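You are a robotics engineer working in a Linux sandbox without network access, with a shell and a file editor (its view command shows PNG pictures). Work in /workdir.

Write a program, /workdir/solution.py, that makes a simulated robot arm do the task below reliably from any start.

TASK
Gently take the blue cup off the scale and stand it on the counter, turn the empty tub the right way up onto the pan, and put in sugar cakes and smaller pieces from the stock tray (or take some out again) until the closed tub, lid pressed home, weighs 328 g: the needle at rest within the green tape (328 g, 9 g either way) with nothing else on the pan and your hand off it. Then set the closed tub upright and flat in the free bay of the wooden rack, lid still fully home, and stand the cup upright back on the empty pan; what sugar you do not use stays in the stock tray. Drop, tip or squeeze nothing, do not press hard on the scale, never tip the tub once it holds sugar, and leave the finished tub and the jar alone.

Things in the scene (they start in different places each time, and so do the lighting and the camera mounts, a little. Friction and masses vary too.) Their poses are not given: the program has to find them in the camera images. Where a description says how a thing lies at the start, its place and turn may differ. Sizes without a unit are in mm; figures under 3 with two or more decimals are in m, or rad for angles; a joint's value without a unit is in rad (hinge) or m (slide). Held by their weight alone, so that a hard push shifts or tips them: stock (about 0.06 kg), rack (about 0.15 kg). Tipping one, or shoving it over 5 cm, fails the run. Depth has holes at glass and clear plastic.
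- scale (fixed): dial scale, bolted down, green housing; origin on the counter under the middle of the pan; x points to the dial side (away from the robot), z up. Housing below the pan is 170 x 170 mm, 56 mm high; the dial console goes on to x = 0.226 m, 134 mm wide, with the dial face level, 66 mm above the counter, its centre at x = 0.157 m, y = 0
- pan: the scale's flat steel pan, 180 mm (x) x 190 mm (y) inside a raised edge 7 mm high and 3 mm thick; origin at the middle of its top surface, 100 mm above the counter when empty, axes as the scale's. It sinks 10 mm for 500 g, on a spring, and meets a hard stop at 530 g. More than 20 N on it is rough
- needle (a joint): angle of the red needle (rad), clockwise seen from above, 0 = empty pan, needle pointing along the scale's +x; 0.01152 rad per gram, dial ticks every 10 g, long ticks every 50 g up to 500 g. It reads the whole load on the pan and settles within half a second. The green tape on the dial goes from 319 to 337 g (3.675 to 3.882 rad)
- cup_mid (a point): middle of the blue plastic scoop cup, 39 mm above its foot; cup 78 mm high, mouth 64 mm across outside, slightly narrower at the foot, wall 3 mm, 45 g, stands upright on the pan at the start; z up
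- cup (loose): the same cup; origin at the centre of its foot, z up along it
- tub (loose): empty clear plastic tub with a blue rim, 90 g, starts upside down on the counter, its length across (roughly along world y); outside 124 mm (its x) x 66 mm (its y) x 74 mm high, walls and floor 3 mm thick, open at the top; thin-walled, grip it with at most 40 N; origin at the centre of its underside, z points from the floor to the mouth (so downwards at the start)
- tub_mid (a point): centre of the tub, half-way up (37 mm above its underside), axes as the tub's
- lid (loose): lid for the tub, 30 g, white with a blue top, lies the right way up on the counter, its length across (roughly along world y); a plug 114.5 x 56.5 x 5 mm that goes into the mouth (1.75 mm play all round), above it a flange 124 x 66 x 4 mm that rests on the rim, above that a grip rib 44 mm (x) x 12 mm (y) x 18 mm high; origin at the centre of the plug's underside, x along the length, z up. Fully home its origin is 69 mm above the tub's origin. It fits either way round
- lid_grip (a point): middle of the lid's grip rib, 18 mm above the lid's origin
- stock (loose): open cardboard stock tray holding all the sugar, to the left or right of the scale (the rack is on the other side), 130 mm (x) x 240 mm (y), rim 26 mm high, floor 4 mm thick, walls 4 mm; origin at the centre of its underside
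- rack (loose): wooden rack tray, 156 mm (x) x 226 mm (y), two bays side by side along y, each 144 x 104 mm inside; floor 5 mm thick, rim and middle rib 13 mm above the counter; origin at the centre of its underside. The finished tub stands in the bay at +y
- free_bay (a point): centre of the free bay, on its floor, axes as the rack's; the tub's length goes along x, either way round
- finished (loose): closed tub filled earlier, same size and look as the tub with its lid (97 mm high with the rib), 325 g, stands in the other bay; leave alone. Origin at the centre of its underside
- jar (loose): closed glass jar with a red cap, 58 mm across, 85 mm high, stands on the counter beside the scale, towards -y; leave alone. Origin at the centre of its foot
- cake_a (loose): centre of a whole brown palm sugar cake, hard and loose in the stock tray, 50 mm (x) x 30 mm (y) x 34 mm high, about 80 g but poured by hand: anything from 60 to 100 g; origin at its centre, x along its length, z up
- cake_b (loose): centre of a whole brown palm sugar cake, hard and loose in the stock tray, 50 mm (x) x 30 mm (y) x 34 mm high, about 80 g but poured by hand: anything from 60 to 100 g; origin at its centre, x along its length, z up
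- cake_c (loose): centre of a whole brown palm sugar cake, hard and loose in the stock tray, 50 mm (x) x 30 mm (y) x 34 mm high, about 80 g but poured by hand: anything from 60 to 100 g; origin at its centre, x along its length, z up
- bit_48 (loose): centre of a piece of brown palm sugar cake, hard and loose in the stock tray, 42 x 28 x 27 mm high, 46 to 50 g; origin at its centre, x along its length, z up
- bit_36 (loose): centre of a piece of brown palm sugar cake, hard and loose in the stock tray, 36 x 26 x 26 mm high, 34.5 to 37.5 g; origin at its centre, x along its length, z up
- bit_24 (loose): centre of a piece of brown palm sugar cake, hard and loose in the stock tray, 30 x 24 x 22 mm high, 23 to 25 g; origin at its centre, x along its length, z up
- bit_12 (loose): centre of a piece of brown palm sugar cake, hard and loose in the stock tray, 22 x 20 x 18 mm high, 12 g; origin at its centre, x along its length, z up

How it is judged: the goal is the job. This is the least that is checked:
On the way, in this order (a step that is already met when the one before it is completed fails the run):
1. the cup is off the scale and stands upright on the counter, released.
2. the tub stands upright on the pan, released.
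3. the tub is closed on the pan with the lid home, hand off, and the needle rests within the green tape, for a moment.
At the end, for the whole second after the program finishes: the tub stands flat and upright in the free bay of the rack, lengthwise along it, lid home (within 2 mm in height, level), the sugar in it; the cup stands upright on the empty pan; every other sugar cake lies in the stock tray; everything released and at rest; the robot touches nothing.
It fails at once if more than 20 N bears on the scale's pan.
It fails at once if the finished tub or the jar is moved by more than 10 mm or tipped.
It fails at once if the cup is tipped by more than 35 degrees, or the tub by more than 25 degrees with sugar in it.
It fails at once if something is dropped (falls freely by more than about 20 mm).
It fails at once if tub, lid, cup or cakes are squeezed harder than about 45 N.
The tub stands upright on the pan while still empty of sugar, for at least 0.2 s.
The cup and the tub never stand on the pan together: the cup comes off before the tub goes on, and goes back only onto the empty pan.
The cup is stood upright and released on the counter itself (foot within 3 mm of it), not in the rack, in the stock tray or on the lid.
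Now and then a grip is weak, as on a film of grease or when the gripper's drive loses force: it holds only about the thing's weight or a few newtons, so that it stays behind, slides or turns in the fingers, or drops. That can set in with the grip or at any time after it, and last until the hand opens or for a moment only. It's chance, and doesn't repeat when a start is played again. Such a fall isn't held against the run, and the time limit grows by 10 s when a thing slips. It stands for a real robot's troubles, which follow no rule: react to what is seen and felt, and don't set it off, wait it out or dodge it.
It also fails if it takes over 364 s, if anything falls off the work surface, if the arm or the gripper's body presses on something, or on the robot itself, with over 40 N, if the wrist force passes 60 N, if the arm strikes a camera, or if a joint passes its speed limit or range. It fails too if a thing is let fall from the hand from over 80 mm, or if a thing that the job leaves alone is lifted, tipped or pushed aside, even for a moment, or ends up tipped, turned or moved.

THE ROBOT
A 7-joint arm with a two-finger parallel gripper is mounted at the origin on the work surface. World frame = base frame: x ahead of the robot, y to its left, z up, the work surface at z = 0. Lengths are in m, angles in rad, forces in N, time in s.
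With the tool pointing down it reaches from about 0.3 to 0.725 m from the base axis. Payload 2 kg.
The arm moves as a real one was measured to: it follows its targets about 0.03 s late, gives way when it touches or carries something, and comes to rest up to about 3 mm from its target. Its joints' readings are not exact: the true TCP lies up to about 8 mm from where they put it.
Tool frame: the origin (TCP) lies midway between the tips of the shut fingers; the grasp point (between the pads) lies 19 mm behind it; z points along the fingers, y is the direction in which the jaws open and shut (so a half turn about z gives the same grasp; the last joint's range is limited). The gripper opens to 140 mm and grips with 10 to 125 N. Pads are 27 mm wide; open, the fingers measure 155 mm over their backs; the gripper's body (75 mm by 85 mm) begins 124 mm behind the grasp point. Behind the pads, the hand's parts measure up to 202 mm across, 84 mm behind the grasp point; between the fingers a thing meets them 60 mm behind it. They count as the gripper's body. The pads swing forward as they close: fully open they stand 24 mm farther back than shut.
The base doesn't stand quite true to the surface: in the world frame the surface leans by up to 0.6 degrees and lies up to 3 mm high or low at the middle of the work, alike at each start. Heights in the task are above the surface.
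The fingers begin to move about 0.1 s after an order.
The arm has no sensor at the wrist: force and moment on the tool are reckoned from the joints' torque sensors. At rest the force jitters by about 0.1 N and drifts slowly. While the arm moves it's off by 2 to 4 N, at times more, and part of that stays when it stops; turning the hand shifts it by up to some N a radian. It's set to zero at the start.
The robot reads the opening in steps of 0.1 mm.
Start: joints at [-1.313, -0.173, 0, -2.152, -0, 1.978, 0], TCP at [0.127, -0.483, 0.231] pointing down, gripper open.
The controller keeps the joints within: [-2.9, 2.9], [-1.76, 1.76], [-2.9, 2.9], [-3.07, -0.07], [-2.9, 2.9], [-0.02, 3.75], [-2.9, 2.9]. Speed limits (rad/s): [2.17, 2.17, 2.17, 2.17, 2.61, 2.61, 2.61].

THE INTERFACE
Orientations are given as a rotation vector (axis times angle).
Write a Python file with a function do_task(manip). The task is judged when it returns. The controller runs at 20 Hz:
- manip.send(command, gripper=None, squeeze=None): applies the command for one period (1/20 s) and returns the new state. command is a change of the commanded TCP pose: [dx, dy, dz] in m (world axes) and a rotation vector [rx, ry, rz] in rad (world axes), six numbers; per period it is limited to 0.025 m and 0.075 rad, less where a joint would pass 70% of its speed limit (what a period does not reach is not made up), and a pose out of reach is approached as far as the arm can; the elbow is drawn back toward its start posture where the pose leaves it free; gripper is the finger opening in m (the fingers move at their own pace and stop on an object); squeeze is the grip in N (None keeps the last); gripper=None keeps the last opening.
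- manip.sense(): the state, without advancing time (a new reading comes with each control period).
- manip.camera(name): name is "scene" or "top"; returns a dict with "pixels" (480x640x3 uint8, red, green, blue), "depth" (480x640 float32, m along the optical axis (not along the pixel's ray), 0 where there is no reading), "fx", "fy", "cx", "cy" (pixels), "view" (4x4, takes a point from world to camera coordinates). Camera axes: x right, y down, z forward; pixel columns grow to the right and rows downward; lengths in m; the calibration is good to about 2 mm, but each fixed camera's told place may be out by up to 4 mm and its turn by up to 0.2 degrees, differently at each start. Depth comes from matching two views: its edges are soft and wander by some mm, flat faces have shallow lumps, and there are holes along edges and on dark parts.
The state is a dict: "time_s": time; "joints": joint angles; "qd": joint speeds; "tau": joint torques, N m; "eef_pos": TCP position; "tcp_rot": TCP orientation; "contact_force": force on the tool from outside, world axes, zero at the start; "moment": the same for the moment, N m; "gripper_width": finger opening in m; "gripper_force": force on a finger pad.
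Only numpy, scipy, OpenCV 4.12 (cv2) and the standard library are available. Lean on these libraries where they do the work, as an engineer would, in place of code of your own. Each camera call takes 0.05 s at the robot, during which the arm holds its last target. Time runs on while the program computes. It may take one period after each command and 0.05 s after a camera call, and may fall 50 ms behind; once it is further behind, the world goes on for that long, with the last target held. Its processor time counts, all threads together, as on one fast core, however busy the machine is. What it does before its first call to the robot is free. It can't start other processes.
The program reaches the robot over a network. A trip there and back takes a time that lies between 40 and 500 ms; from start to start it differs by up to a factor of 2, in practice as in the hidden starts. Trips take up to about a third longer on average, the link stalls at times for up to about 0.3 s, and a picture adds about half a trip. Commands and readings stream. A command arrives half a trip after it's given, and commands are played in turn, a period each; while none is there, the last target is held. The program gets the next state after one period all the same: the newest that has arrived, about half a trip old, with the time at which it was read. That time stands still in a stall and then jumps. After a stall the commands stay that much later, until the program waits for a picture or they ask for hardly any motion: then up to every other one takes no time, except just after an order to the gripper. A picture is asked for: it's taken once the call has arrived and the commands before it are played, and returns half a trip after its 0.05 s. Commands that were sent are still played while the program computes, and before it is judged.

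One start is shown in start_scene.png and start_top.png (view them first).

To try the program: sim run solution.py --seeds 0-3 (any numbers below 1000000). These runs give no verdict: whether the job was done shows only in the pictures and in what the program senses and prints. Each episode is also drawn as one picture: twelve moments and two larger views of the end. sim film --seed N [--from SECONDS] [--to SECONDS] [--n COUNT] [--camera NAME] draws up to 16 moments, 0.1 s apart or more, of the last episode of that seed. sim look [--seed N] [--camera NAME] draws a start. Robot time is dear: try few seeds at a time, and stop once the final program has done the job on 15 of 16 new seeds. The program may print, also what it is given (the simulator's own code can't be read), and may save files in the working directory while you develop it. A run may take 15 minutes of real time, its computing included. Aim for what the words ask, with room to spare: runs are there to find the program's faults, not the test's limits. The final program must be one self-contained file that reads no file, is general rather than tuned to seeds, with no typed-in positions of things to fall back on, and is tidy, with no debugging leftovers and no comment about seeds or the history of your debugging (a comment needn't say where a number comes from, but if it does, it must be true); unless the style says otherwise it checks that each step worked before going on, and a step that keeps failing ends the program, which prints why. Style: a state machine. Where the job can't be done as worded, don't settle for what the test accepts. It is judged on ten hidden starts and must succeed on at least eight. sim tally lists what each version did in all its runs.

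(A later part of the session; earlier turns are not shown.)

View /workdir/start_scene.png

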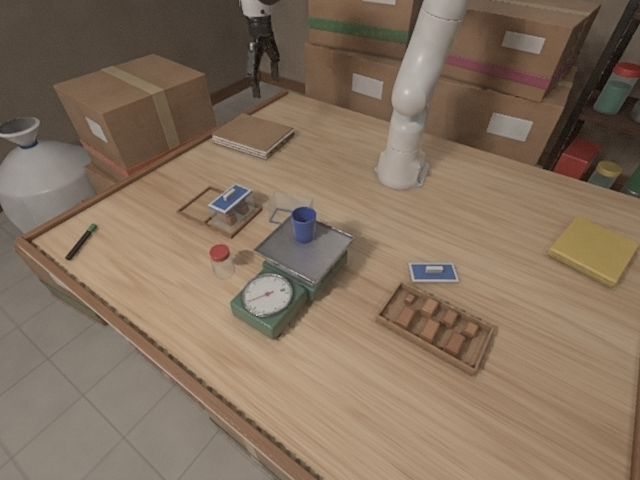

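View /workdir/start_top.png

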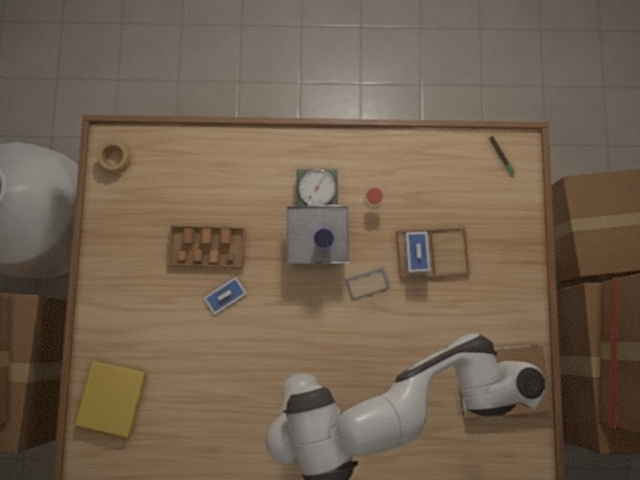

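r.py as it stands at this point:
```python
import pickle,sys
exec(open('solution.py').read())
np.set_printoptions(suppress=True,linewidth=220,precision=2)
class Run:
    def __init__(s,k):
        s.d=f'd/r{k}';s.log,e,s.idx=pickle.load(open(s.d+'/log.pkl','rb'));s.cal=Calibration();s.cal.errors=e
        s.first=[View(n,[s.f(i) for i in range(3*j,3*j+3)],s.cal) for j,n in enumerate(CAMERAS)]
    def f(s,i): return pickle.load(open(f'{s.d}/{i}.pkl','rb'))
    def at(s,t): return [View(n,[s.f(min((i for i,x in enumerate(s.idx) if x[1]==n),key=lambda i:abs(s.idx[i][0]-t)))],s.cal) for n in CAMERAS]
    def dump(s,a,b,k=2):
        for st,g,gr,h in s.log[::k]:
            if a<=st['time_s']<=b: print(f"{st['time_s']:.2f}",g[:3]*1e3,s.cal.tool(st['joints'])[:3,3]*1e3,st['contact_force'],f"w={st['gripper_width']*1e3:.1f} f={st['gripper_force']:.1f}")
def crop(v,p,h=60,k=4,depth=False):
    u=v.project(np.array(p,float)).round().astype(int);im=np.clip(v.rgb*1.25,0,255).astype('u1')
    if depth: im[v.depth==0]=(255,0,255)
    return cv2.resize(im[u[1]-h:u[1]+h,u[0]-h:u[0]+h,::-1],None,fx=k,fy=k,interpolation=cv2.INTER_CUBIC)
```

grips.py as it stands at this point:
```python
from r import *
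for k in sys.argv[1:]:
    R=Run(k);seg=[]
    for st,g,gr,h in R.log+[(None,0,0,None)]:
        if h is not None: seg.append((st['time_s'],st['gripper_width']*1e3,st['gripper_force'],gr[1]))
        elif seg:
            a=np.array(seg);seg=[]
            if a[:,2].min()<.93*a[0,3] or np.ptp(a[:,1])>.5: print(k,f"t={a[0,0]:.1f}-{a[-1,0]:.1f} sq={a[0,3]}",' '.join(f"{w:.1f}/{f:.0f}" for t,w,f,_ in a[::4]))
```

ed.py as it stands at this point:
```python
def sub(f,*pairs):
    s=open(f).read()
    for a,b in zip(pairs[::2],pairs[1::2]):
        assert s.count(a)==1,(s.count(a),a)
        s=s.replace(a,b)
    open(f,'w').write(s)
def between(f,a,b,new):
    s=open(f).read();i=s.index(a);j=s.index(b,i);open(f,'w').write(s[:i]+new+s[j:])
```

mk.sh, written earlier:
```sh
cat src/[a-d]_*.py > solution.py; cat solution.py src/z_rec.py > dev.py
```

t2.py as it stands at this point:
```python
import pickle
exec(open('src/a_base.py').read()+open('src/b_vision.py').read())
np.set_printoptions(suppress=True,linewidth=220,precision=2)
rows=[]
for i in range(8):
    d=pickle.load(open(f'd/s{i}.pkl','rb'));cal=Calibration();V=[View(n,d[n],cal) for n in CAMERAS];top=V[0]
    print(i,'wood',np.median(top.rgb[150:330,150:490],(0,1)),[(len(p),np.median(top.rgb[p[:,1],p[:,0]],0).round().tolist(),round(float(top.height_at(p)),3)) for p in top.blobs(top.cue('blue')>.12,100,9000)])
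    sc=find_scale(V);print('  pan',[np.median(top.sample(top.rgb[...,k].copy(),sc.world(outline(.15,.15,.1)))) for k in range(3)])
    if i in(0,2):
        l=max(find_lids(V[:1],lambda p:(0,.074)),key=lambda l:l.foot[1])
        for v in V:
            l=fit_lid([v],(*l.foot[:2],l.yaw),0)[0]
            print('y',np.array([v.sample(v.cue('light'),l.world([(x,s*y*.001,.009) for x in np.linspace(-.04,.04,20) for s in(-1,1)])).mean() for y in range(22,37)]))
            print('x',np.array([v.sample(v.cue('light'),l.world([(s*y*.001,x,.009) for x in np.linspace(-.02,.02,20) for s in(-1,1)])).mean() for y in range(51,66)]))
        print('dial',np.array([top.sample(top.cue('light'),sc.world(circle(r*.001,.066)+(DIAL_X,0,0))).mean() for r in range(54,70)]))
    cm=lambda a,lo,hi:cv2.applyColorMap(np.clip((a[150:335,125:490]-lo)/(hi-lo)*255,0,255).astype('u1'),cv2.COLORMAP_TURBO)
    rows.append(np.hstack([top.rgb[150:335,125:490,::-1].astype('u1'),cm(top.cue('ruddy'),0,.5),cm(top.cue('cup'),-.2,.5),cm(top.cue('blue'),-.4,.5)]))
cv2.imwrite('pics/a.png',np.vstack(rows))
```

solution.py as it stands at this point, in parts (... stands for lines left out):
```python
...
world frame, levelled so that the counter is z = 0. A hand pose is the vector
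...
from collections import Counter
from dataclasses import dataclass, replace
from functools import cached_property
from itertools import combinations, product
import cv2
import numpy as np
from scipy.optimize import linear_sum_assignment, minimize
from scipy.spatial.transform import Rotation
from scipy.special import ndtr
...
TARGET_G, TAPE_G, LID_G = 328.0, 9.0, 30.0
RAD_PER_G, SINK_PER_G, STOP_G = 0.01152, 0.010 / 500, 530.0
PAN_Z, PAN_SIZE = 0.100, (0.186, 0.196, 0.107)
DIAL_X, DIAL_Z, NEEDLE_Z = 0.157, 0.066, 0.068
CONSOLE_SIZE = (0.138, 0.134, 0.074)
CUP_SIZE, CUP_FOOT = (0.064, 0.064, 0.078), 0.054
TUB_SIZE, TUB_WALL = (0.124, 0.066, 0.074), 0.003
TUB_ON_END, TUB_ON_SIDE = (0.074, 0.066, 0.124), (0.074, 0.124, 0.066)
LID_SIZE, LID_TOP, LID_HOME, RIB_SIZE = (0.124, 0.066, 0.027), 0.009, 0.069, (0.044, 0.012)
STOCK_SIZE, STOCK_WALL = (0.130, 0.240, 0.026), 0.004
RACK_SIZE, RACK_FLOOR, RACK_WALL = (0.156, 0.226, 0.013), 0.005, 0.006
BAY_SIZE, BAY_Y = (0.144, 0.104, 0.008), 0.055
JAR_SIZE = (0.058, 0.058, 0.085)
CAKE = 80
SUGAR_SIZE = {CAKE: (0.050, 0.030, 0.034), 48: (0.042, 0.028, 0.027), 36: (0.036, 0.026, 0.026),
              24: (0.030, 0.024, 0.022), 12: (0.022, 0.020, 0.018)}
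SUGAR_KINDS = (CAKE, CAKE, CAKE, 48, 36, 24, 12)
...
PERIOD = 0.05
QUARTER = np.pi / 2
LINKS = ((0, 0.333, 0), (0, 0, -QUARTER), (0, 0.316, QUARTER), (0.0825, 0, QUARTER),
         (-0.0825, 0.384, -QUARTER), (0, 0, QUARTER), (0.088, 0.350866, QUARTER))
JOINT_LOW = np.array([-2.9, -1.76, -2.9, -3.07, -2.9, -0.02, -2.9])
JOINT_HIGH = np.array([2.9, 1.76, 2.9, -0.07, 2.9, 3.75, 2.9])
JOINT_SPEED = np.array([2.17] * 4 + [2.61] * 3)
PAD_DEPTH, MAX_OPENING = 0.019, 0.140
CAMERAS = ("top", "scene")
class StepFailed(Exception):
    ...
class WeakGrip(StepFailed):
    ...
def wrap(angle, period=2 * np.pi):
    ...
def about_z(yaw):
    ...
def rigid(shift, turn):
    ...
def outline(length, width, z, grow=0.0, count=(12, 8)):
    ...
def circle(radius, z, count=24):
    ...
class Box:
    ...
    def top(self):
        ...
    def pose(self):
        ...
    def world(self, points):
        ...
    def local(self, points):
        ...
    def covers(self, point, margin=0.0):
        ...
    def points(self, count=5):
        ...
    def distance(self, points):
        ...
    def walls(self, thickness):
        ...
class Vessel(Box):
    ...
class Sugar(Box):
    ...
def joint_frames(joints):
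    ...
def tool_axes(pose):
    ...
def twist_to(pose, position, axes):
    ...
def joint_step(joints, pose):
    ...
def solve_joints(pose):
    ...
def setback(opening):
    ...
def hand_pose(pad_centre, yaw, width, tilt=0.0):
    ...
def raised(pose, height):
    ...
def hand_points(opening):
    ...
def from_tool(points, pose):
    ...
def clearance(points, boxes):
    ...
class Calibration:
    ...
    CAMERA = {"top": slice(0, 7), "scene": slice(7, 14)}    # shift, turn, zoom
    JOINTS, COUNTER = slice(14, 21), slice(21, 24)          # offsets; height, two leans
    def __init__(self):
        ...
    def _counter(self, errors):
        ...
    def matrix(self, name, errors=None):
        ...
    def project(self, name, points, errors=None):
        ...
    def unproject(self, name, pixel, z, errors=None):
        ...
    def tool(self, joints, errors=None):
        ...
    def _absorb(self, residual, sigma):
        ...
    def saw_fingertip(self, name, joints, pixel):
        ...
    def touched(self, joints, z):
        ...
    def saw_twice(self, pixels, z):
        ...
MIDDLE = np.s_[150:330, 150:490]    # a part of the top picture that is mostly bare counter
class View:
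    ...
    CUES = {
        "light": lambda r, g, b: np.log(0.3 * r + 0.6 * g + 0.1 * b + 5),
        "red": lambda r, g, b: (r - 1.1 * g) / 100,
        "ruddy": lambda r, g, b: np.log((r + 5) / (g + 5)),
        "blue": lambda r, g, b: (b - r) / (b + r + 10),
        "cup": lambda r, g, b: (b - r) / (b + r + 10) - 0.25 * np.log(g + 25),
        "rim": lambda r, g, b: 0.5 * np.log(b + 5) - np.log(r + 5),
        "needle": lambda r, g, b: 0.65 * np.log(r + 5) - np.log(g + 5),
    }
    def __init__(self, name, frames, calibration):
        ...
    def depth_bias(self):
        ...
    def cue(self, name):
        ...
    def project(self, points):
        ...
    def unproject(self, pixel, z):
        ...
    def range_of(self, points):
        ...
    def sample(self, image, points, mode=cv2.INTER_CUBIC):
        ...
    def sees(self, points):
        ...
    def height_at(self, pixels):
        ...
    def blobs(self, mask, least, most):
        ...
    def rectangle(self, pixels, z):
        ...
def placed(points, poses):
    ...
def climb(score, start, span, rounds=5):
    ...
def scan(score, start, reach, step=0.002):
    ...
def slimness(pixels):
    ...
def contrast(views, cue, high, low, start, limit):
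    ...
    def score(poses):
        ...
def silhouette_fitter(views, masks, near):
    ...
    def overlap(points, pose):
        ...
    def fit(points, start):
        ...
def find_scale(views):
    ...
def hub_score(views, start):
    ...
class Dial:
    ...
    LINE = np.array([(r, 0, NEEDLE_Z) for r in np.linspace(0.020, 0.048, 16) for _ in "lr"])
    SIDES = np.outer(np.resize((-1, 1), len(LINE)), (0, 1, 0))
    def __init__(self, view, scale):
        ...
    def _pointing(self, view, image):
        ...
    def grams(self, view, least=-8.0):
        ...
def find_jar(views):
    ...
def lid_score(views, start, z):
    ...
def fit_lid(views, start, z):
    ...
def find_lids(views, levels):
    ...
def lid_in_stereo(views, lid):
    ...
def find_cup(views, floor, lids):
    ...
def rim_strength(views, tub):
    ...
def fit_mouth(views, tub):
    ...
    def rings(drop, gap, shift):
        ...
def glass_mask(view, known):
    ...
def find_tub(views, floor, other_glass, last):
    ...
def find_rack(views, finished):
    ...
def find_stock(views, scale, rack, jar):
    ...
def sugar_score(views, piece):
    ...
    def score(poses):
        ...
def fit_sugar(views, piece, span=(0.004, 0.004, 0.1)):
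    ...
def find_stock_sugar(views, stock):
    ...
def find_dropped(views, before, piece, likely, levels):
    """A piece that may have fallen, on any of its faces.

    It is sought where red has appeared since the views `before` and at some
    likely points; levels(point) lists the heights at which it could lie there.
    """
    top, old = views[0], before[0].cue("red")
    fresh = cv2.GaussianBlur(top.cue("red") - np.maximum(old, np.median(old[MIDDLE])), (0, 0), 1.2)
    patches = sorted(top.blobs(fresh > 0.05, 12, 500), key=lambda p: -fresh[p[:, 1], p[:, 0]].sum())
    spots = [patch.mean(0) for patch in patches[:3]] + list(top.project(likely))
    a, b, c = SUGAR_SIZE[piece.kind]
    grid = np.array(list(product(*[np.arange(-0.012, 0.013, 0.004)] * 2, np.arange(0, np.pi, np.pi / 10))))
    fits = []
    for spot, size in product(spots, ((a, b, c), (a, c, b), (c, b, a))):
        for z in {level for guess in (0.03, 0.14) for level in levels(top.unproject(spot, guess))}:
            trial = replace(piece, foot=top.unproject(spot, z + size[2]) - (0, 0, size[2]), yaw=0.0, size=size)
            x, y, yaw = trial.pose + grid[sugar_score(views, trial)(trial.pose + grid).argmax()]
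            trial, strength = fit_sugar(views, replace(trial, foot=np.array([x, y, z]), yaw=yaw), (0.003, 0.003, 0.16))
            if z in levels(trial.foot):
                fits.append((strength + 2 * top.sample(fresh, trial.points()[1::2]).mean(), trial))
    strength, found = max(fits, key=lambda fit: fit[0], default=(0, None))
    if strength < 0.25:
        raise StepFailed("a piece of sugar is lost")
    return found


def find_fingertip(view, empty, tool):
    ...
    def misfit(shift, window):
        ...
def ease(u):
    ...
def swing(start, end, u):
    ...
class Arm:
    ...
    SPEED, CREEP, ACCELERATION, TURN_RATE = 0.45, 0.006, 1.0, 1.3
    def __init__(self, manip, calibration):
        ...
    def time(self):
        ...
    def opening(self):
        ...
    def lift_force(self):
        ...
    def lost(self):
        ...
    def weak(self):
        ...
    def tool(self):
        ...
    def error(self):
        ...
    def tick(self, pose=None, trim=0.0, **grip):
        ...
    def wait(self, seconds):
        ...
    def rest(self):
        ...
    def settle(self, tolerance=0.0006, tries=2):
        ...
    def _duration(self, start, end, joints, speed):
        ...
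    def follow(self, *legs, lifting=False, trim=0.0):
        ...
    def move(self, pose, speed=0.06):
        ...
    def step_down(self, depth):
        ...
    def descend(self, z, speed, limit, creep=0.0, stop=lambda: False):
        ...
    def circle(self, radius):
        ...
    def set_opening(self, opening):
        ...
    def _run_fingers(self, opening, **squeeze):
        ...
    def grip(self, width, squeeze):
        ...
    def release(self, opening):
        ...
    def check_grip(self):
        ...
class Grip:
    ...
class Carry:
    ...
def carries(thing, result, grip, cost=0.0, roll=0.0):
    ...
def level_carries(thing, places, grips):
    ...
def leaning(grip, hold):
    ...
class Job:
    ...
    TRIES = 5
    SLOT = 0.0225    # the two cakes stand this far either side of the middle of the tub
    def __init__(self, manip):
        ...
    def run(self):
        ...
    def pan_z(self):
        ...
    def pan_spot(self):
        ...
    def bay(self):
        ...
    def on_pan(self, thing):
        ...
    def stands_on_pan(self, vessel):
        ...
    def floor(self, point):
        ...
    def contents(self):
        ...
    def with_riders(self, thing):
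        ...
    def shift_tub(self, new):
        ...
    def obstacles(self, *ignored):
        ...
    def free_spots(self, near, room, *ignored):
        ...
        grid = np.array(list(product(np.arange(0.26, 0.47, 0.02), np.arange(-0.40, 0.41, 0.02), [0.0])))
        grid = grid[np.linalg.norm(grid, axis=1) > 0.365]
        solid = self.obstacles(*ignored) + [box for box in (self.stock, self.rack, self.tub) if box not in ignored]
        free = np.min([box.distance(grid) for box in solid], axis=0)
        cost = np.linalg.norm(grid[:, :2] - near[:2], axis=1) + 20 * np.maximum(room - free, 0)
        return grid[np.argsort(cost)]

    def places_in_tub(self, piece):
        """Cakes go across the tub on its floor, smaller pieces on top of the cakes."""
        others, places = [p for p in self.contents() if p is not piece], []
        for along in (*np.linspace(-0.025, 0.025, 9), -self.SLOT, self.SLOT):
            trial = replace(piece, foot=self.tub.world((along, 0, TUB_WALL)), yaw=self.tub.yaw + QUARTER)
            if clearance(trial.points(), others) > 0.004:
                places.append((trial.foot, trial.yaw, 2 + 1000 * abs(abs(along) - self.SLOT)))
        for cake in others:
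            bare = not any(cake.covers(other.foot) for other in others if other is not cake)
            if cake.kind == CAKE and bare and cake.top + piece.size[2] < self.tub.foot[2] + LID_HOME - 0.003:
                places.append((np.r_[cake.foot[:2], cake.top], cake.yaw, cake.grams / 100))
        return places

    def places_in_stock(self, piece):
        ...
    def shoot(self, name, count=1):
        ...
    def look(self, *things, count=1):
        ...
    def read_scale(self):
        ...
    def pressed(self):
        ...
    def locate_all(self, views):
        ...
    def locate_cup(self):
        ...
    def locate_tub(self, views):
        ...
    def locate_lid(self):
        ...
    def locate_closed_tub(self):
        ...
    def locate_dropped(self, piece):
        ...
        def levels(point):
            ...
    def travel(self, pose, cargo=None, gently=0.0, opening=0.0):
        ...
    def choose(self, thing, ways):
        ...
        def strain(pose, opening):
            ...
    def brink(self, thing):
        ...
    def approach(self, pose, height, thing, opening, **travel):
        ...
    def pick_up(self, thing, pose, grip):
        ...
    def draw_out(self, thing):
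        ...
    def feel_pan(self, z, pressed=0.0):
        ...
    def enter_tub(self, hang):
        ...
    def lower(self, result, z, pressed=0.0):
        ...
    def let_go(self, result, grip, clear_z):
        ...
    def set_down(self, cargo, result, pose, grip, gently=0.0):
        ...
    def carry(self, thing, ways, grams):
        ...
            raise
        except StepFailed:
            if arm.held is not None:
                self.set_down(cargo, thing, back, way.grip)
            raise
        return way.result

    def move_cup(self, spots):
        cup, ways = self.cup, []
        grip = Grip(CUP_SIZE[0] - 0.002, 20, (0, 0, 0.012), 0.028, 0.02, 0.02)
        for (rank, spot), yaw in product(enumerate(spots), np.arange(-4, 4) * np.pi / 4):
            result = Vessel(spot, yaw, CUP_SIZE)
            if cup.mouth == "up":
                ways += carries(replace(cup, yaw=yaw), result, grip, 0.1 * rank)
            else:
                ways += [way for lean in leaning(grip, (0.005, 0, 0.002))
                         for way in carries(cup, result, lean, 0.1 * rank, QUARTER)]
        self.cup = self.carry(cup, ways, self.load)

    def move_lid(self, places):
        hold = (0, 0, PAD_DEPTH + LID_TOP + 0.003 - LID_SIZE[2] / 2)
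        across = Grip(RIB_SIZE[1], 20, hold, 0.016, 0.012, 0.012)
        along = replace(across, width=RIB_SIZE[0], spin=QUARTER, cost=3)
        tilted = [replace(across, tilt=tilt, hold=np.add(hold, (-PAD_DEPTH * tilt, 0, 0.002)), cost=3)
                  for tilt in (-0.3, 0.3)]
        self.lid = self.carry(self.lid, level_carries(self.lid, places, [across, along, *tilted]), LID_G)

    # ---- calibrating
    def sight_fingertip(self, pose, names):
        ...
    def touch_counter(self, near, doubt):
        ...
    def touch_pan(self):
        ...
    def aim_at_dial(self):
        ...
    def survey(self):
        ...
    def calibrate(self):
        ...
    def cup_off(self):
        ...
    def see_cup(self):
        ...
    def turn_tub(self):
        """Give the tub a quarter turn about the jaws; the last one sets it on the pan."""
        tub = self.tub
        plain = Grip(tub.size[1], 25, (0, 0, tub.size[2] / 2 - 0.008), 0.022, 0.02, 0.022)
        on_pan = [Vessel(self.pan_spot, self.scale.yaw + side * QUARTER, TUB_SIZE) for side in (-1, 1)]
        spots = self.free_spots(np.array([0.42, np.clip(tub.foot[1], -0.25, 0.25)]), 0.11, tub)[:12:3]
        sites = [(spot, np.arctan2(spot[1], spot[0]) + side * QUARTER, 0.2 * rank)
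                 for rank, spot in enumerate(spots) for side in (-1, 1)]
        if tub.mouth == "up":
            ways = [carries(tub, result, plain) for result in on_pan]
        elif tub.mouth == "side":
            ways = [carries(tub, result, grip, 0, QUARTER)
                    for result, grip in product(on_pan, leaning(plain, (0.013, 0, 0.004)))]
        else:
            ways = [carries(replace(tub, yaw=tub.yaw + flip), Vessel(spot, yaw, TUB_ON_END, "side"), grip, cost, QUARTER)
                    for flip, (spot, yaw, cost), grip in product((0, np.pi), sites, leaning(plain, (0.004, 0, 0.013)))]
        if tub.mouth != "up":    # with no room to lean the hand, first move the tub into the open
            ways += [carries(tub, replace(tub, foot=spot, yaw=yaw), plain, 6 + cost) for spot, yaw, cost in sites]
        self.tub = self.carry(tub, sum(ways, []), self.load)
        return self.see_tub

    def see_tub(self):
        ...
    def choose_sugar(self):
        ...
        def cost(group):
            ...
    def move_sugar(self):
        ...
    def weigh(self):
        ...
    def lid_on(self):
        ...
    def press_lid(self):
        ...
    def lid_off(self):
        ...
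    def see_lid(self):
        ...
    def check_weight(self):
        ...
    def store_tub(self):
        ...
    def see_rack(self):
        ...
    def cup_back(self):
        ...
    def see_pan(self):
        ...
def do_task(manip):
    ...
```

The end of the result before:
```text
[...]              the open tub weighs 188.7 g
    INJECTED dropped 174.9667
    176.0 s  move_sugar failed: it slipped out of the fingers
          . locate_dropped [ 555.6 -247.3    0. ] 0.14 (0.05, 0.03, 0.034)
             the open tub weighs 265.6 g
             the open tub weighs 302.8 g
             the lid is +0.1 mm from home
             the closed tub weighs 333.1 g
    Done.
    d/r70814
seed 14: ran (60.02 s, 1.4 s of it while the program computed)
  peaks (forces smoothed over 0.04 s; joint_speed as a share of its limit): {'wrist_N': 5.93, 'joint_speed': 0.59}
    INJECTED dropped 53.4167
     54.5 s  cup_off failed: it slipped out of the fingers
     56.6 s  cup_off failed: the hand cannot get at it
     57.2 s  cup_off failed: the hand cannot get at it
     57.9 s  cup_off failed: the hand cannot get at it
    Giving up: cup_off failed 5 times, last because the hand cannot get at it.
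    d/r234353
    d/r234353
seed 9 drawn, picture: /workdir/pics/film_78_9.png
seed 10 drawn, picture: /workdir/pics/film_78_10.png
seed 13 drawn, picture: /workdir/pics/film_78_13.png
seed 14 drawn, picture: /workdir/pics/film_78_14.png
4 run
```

```bash
cd /workdir; python3 - <<'E'
from r import *
rows=[]
for k,t,p,d in((274341,223.5,(.5,.15,.05),0),(234353,56.5,(.42,0,.03),0),(70814,122,(.52,-.05,.12),0)):
    R=Run(k);V=R.at(t);rows.append(np.hstack([crop(v,p,100,3.5,d)[130:570] for v in V]))
cv2.imwrite('pics/a.png',np.vstack(rows))
E
grep -A10 "INJECTED dropped 53" o2.txt; python3 grips.py 65209 | cut -c1-400
```

View /workdir/pics/a.png

```text
    INJECTED dropped 53.4167
     54.5 s  cup_off failed: it slipped out of the fingers
     54.5 s  see_cup
          . read_scale [-0.   0.4]
          . locate_cup [414.4 420.7   0. ] moved [-135.   438.5  -99.1] -1.454 side
     56.6 s  cup_off
     56.6 s  cup_off failed: the hand cannot get at it
     56.6 s  see_cup
          . read_scale [-1.2  0.2]
          . locate_cup [414.4 420.7   0. ] moved [-0.1  0.   0. ] 0.01 side
     57.2 s  cup_off
65209 t=126.0-126.8 sq=15.0 29.4/15 29.4/15 29.6/8 29.7/5 16.1/0
65209 t=135.9-140.4 sq=15.0 29.3/15 29.3/15 29.3/15 29.3/15 29.3/15 29.3/15 29.3/15 29.3/15 29.3/15 29.3/15 29.3/15 29.3/15 33.3/0 33.3/0 16.1/0 16.0/0 16.0/0 16.0/0 16.0/0 16.0/0 16.0/0 16.0/0 16.0/0
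```

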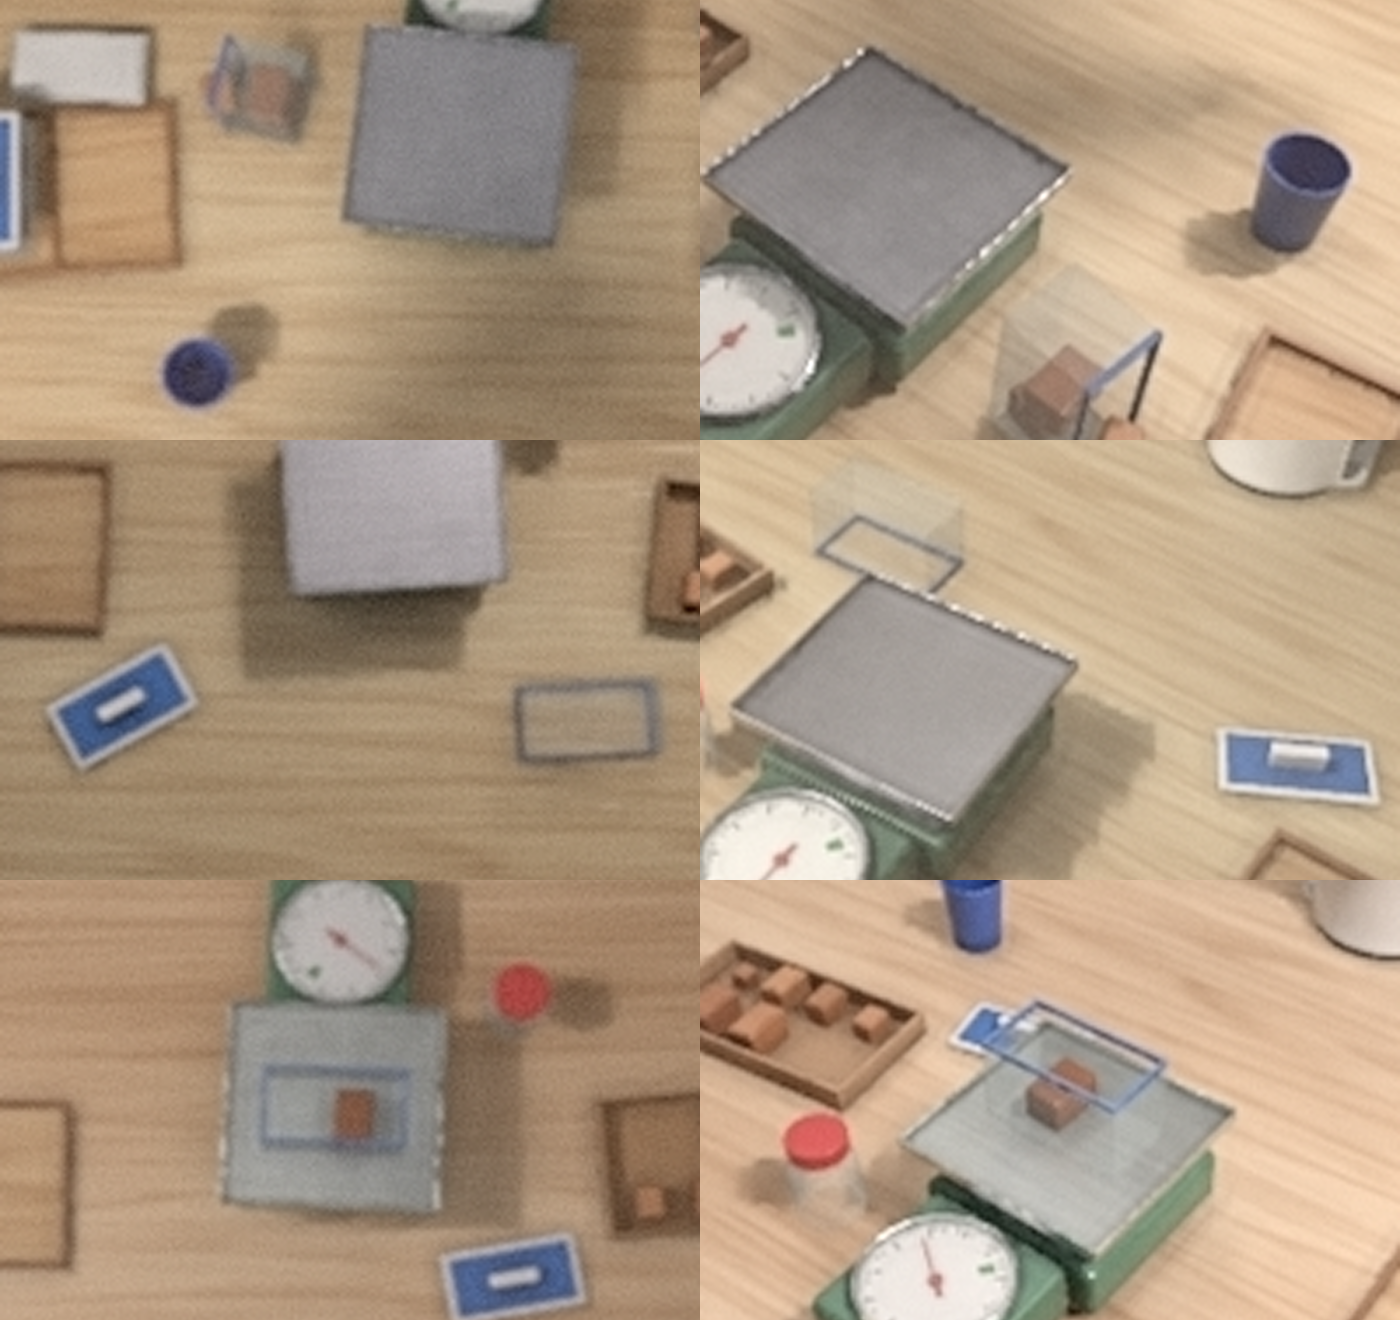

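```bash
cd /workdir; python3 - <<'E'
from ed import *
sub('src/b_vision.py','''                fits.append((strength + 2 * top.sample(fresh, trial.points()[1::2]).mean(), trial))
''','''                new_red = top.sample(fresh, trial.world([(0, 0, size[2])]))[0]
                fits.append((strength + 2 * new_red + 0.25 * (size == piece.size), trial))
''','''    if strength < 0.25:
        raise StepFailed("a piece''','''    if strength < 0.35:
        raise StepFailed("a piece''')
between('src/d_job.py','    def move_cup(','    def move_lid','''    def move_cup(self, spots):
        cup, ways = self.cup, []
        grip = Grip(CUP_SIZE[0] - 0.002, 20, (0, 0, 0.012), 0.028, 0.02, 0.02)
        for (rank, spot), yaw in product(enumerate(spots), np.arange(-4, 4) * np.pi / 4):
            result = Vessel(spot, yaw, CUP_SIZE)
            if cup.mouth == "up":
                ways += carries(replace(cup, yaw=yaw), result, grip, 0.1 * rank)
            else:
                ways += [way for lean in leaning(grip, (0.005, 0, 0.002))
                         for way in carries(cup, result, lean, 0.1 * rank, QUARTER)]
        if cup.mouth != "up":    # with no room to lean the hand, first move the cup into the open
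            for spot, yaw, cost in self.turning_sites(cup):
                ways += carries(cup, replace(cup, foot=spot, yaw=yaw), replace(grip, hold=(0.01, 0, 0.005)), 6 + cost)
        self.cup = self.carry(cup, ways, self.load)

''')
sub('src/d_job.py','''        spots = self.free_spots(np.array([0.42, np.clip(tub.foot[1], -0.25, 0.25)]), 0.11, tub)[:12:3]
        sites = [(spot, np.arctan2(spot[1], spot[0]) + side * QUARTER, 0.2 * rank)
                 for rank, spot in enumerate(spots) for side in (-1, 1)]
''','''        sites = self.turning_sites(tub)
''','    def places_in_tub(','''    def turning_sites(self, thing):
        """(foot, yaw, cost) places on the counter where the hand can lean to either side of a thing."""
        spots = self.free_spots(np.array([0.42, np.clip(thing.foot[1], -0.25, 0.25)]), 0.11, thing)[:12:3]
        return [(spot, np.arctan2(spot[1], spot[0]) + side * QUARTER, 0.2 * rank)
                for rank, spot in enumerate(spots) for side in (-1, 1)]

    def places_in_tub(''')
E
sh mk.sh; python3 - <<'E'
import r
from r import *
R=Run(70814);sc=find_scale(R.first);fs=r.fit_sugar
def f2(*a):
    o=fs(*a)
    if o[1]>.6: print('  ',o[0].foot*1e3,o[0].size,round(o[1],2))
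    return o
r.fit_sugar=f2
ts=[t for t,n in R.idx if n=='top'];print(np.array(ts))
p=Sugar(np.array([.51,-.34,.004]),0,SUGAR_SIZE[80])
print(find_dropped(R.at(122),R.at(104),p,[np.array([.507,-.053,.15]),np.array([.507,-.008,.15])],lambda q:[.0992] if sc.covers(q) else []))
print(find_dropped(R.at(179.5),R.at(168),p,[np.array([.51,-.4,.038])],lambda q:[0.] if not sc.covers(q) else []))
E
sed -n '/^# -* state machine/,$p' solution.py | sed -n '215,400p'
```

```text
[  0.16   0.45   0.72   4.46  16.83  40.93  65.31  85.83 107.68 121.4  133.92 153.82 167.53 178.43 198.   217.23 239.17 239.43 257.17 277.01]
   [505.66 -52.    99.2 ] (0.05, 0.03, 0.034) 1.05
   [508.13 -50.54  99.2 ] (0.05, 0.034, 0.03) 0.99
   [507.49 -52.8   99.2 ] (0.034, 0.03, 0.05) 1.03
   [505.88 -51.91  99.2 ] (0.05, 0.03, 0.034) 1.05
   [506.83 -51.01  99.2 ] (0.05, 0.034, 0.03) 0.97
   [507.45 -53.53  99.2 ] (0.034, 0.03, 0.05) 1.04
Sugar(foot=array([ 0.51, -0.05,  0.1 ]), yaw=np.float64(-0.10051), size=(0.05, 0.03, 0.034), kind=80, grams=0.0, mishaps=0)
   [ 509.74 -399.79    0.  ] (0.05, 0.03, 0.034) 0.84
   [ 508.98 -402.73    0.  ] (0.05, 0.034, 0.03) 0.69
Sugar(foot=array([ 0.51, -0.4 ,  0.  ]), yaw=np.float64(0.13219999999999998), size=(0.05, 0.03, 0.034), kind=80, grams=0.0, mishaps=0)
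    def locate_all(self, views):
        self.scale = find_scale(views)
        self.console = Box(self.scale.world((DIAL_X, 0, 0)), self.scale.yaw, CONSOLE_SIZE)
        self.jar = find_jar(views)
        lids = sorted(find_lids(views, lambda _: (0, RACK_FLOOR + LID_HOME)), key=lambda lid: lid.top)
        if len(lids) < 2 or lids[0].top == lids[-1].top:
            raise StepFailed("the lid and the finished tub are not both in sight")
        self.lid = lids[0]
        self.finished = Box(lids[-1].foot * (1, 1, 0), lids[-1].yaw, (*TUB_SIZE[:2], lids[-1].top))
        self.rack = find_rack(views, self.finished)
        self.stock = find_stock(views, self.scale, self.rack, self.jar)
        self.locate_cup()
        self.locate_tub(views)
        return lids

    def locate_cup(self):
        self.cup = find_cup(self.views, self.floor, (self.lid, self.finished))

    def locate_tub(self, views):
        self.tub = find_tub(views, self.floor, (self.console, self.jar, self.finished, self.cup), self.tub)

    def locate_lid(self):
        lids = [lid for lid in find_lids(self.views[:1], lambda p: (self.floor(p), self.floor(p) + LID_HOME))
                if not self.finished.covers(lid.foot)]
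        if not lids:    # glare may have taken its colour
            lid, strength = fit_lid(self.views, self.lid.pose, self.lid.foot[2])
            if strength < 0.3:
                raise StepFailed("the lid is not in sight")
            lids = [lid]
        self.lid = lid_in_stereo(self.views, lids[0])
        if abs(self.lid.foot[2] - lids[0].foot[2]) < 0.0025:
            self.lid = fit_lid(self.views, lids[0].pose, lids[0].foot[2])[0]

    def locate_closed_tub(self):
        self.locate_lid()
        lid = replace(self.lid)
        self.shift_tub(replace(self.tub, foot=lid.foot - (0, 0, LID_HOME),
                               yaw=self.tub.yaw + wrap(lid.yaw - self.tub.yaw, np.pi)))
        self.lid = lid

    def locate_dropped(self, piece):
        """Find a piece that did not arrive; the needle tells whether it is on the scale."""
        others = [p for p in self.sugar if p is not piece]
        weighed = self.load > self.open_load + (6 if self.adding else -6)

        def levels(point):
            if self.scale.covers(point) != weighed:
                return []
            ground = self.floor(point) + TUB_WALL * self.tub.covers(point)
            return ([other.top for other in others if other.covers(point, 0.01)]
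                    + [ground] * (not any(other.covers(point) for other in others)))

        slots = self.tub.world([(side * self.SLOT, 0, 0.05) for side in (-1, 1)])
        found = find_dropped(self.views, self.views_before, piece, [piece.world((0, 0, piece.size[2])), *slots], levels)
        piece.foot, piece.yaw, piece.size = found.foot, found.yaw, found.size
        for other in others:    # it may have knocked its neighbours in the tray
            if self.stock.covers(other.foot) and np.linalg.norm(other.foot - piece.foot) < 0.07:
                found = fit_sugar(self.views, other, (0.006, 0.006, 0.3))[0]
                other.foot, other.yaw = found.foot, found.yaw

    # ---- moving things

    def travel(self, pose, cargo=None, gently=0.0, opening=0.0):
        """Go up (the first part gently), across just above everything on the way, and down."""
        here, margin = self.arm.goal, 0.025
        body = hand_points(max(opening, self.arm.opening))
        if cargo is not None:
            body = np.vstack([body, cargo[1]])
        level = swing(here, pose, np.linspace(0, 1, 8 + int(40 * np.linalg.norm(pose[:2] - here[:2]))))
        swept = np.vstack([from_tool(body, raised(p, -p[2])) for p in level])
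        swept = swept[swept[:, 2] < 0.2]
        cruise = margin - swept[:, 2].min()
        for box in self.obstacles(*(self.with_riders(cargo[0]) if cargo else ())):
            over = np.all(np.abs(box.local(swept)[:, :2]) < np.array(box.size[:2]) / 2 + 0.02, axis=1)
            cruise = max(cruise, box.top + margin - swept[over, 2].min(initial=1))
        self.arm.follow((raised(here, gently), 0.1), (raised(here, max(gently, cruise - here[2])), 0.3),
                        (raised(pose, max(0, cruise - pose[2])), Arm.SPEED), (pose, 0.3), lifting=gently > 0)

    def choose(self, thing, ways):
        """The cheapest carry that is in reach and leaves room for the hand at both ends."""
        others, known = self.obstacles(*self.with_riders(thing)), {}

        def strain(pose, opening):
            key = (*pose.round(4), opening)
            if key not in known:
                near = abs(pose[3] - np.arctan2(pose[1], pose[0])) < 2.6
                room = clearance(from_tool(hand_points(opening), pose), others) if near else -1
                joints = solve_joints(pose) if room > 0.001 else None
                known[key] = np.inf if joints is None else (
                    500 * max(0, 0.008 - room) + 0.1 * joints[6] ** 2 + 2 * max(0, joints[5] - 2.6)
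                    + 3 * max(0, -2.6 - joints[3]))
            return known[key]

        best, least = None, np.inf
        for way in sorted(ways, key=lambda w: w.cost):
            cost = way.cost + 0.2 * abs(way.pick[3] - self.arm.goal[3])
            for pose, spare in ((way.pick, way.grip.spare_in), (way.put, way.grip.spare_out)):
                if cost < least:
                    cost += strain(pose, min(way.grip.width + spare, MAX_OPENING))
            if cost < least:
                best, least = way, cost
        if best is None:
            raise StepFailed("the hand cannot get at it")
        return best

    def brink(self, thing):
        """The height down to which the way to a thing is open."""
        inside = isinstance(thing, Sugar) and self.tub.covers(thing.foot, 0.03)
        return max(thing.top, self.tub.top if inside else STOCK_SIZE[2])

    def approach(self, pose, height, thing, opening, **travel):
        """Come to rest above a pose: at `height`, or over anything the hand has to pass closely."""
        hand = from_tool(hand_points(opening), pose)
        for box in self.obstacles(*self.with_riders(thing)):
            close = box.distance(hand * (1, 1, 0)) < 0.012
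            height = max(height, box.top + 0.01 - hand[close, 2].min(initial=1))
        self.travel(raised(pose, height), opening=opening, **travel)
        return self.arm.goal

    def pick_up(self, thing, pose, grip):
        """Grip a thing; returns how far the hand must rise to be in the open again."""
        arm, opening = self.arm, min(grip.width + grip.spare_in, MAX_OPENING)
        arm.set_opening(opening)
        above = self.approach(pose, self.brink(thing) + 0.01 - pose[2], thing, opening)
        arm.settle(0.0012)
        if arm.descend(pose[2], 0.04, 6):
            arm.move(above)
            raise StepFailed("the fingers met something on the way down")
        arm.settle(tries=1)
        for attempt in range(3):
            if not arm.grip(grip.width, grip.squeeze):
                why = f"the fingers shut to {arm.opening * 1000:.0f} mm, not {grip.width * 1000:.0f} mm"
                break
            if not arm.weak and (attempt > 0 or arm.opening < grip.width + 0.002):
                return above[2] - pose[2]
            why = "the grip is weak" if arm.weak else "it is askew in the fingers"
            print(f"{arm.time:5.1f} s  {why}; gripping again")
            arm.release(opening)
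        arm.release(opening)
        arm.move(above)
        raise StepFailed(why)

    def draw_out(self, thing):
        """Pull a held thing out from under the edge of the pan; returns the shift."""
        edge = thing.points(17)
        if thing.foot[2] > 0.05 or clearance(edge, [self.scale]) > 0.005:
            return 0.0
        shift = max(circle(0.02, 0, 16), key=lambda trial: clearance(edge + trial, [self.scale]))
        self.arm.move(raised(self.arm.goal, 0.003))
        self.arm.move(self.arm.goal + (*shift, 0, 0))
        return np.r_[shift, 0, 0]

    def feel_pan(self, z, pressed=0.0):
        """Step down until the needle shows contact; returns how far above z it began.

        No step is longer than the pan's spring can still give way.
        """
        arm, give = self.arm, (STOP_G - self.load) * SINK_PER_G
        while pressed < (0.0003 if arm.goal[2] < z else 0.002):
            if arm.goal[2] < z - 0.014:
                raise StepFailed("the pan was not felt")
            step = min(give - max(pressed, 0), max(arm.goal[2] - z + 0.0012, 0.0015))
            arm.step_down(step)
            if arm.goal[2] < z:
                arm.wait(0.15)
            pressed = self.pressed()
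            arm.check_grip()
        return arm.tool()[2, 3] + pressed - z

    def enter_tub(self, hang):
        """Bring a held piece just inside the rim, shifting it if the needle says it caught."""
        arm, above = self.arm, self.arm.goal
        across = np.r_[about_z(self.tub.yaw)[:, 1], 0, 0]
        for shift in (0, 0.0035, -0.0035, 0.007, -0.007):
            arm.move(above + shift * across)
            for below in (-0.003, 0.004):
                arm.step_down(arm.goal[2] - (self.tub.top + hang - below))
                if self.pressed() > 0.0012:
                    break
            else:
                return
            arm.move(above + shift * across)
        raise StepFailed("the piece does not go into the tub")

    def lower(self, result, z, pressed=0.0):
        """Lower the held thing until it is borne; the hand should then be at about z."""
```

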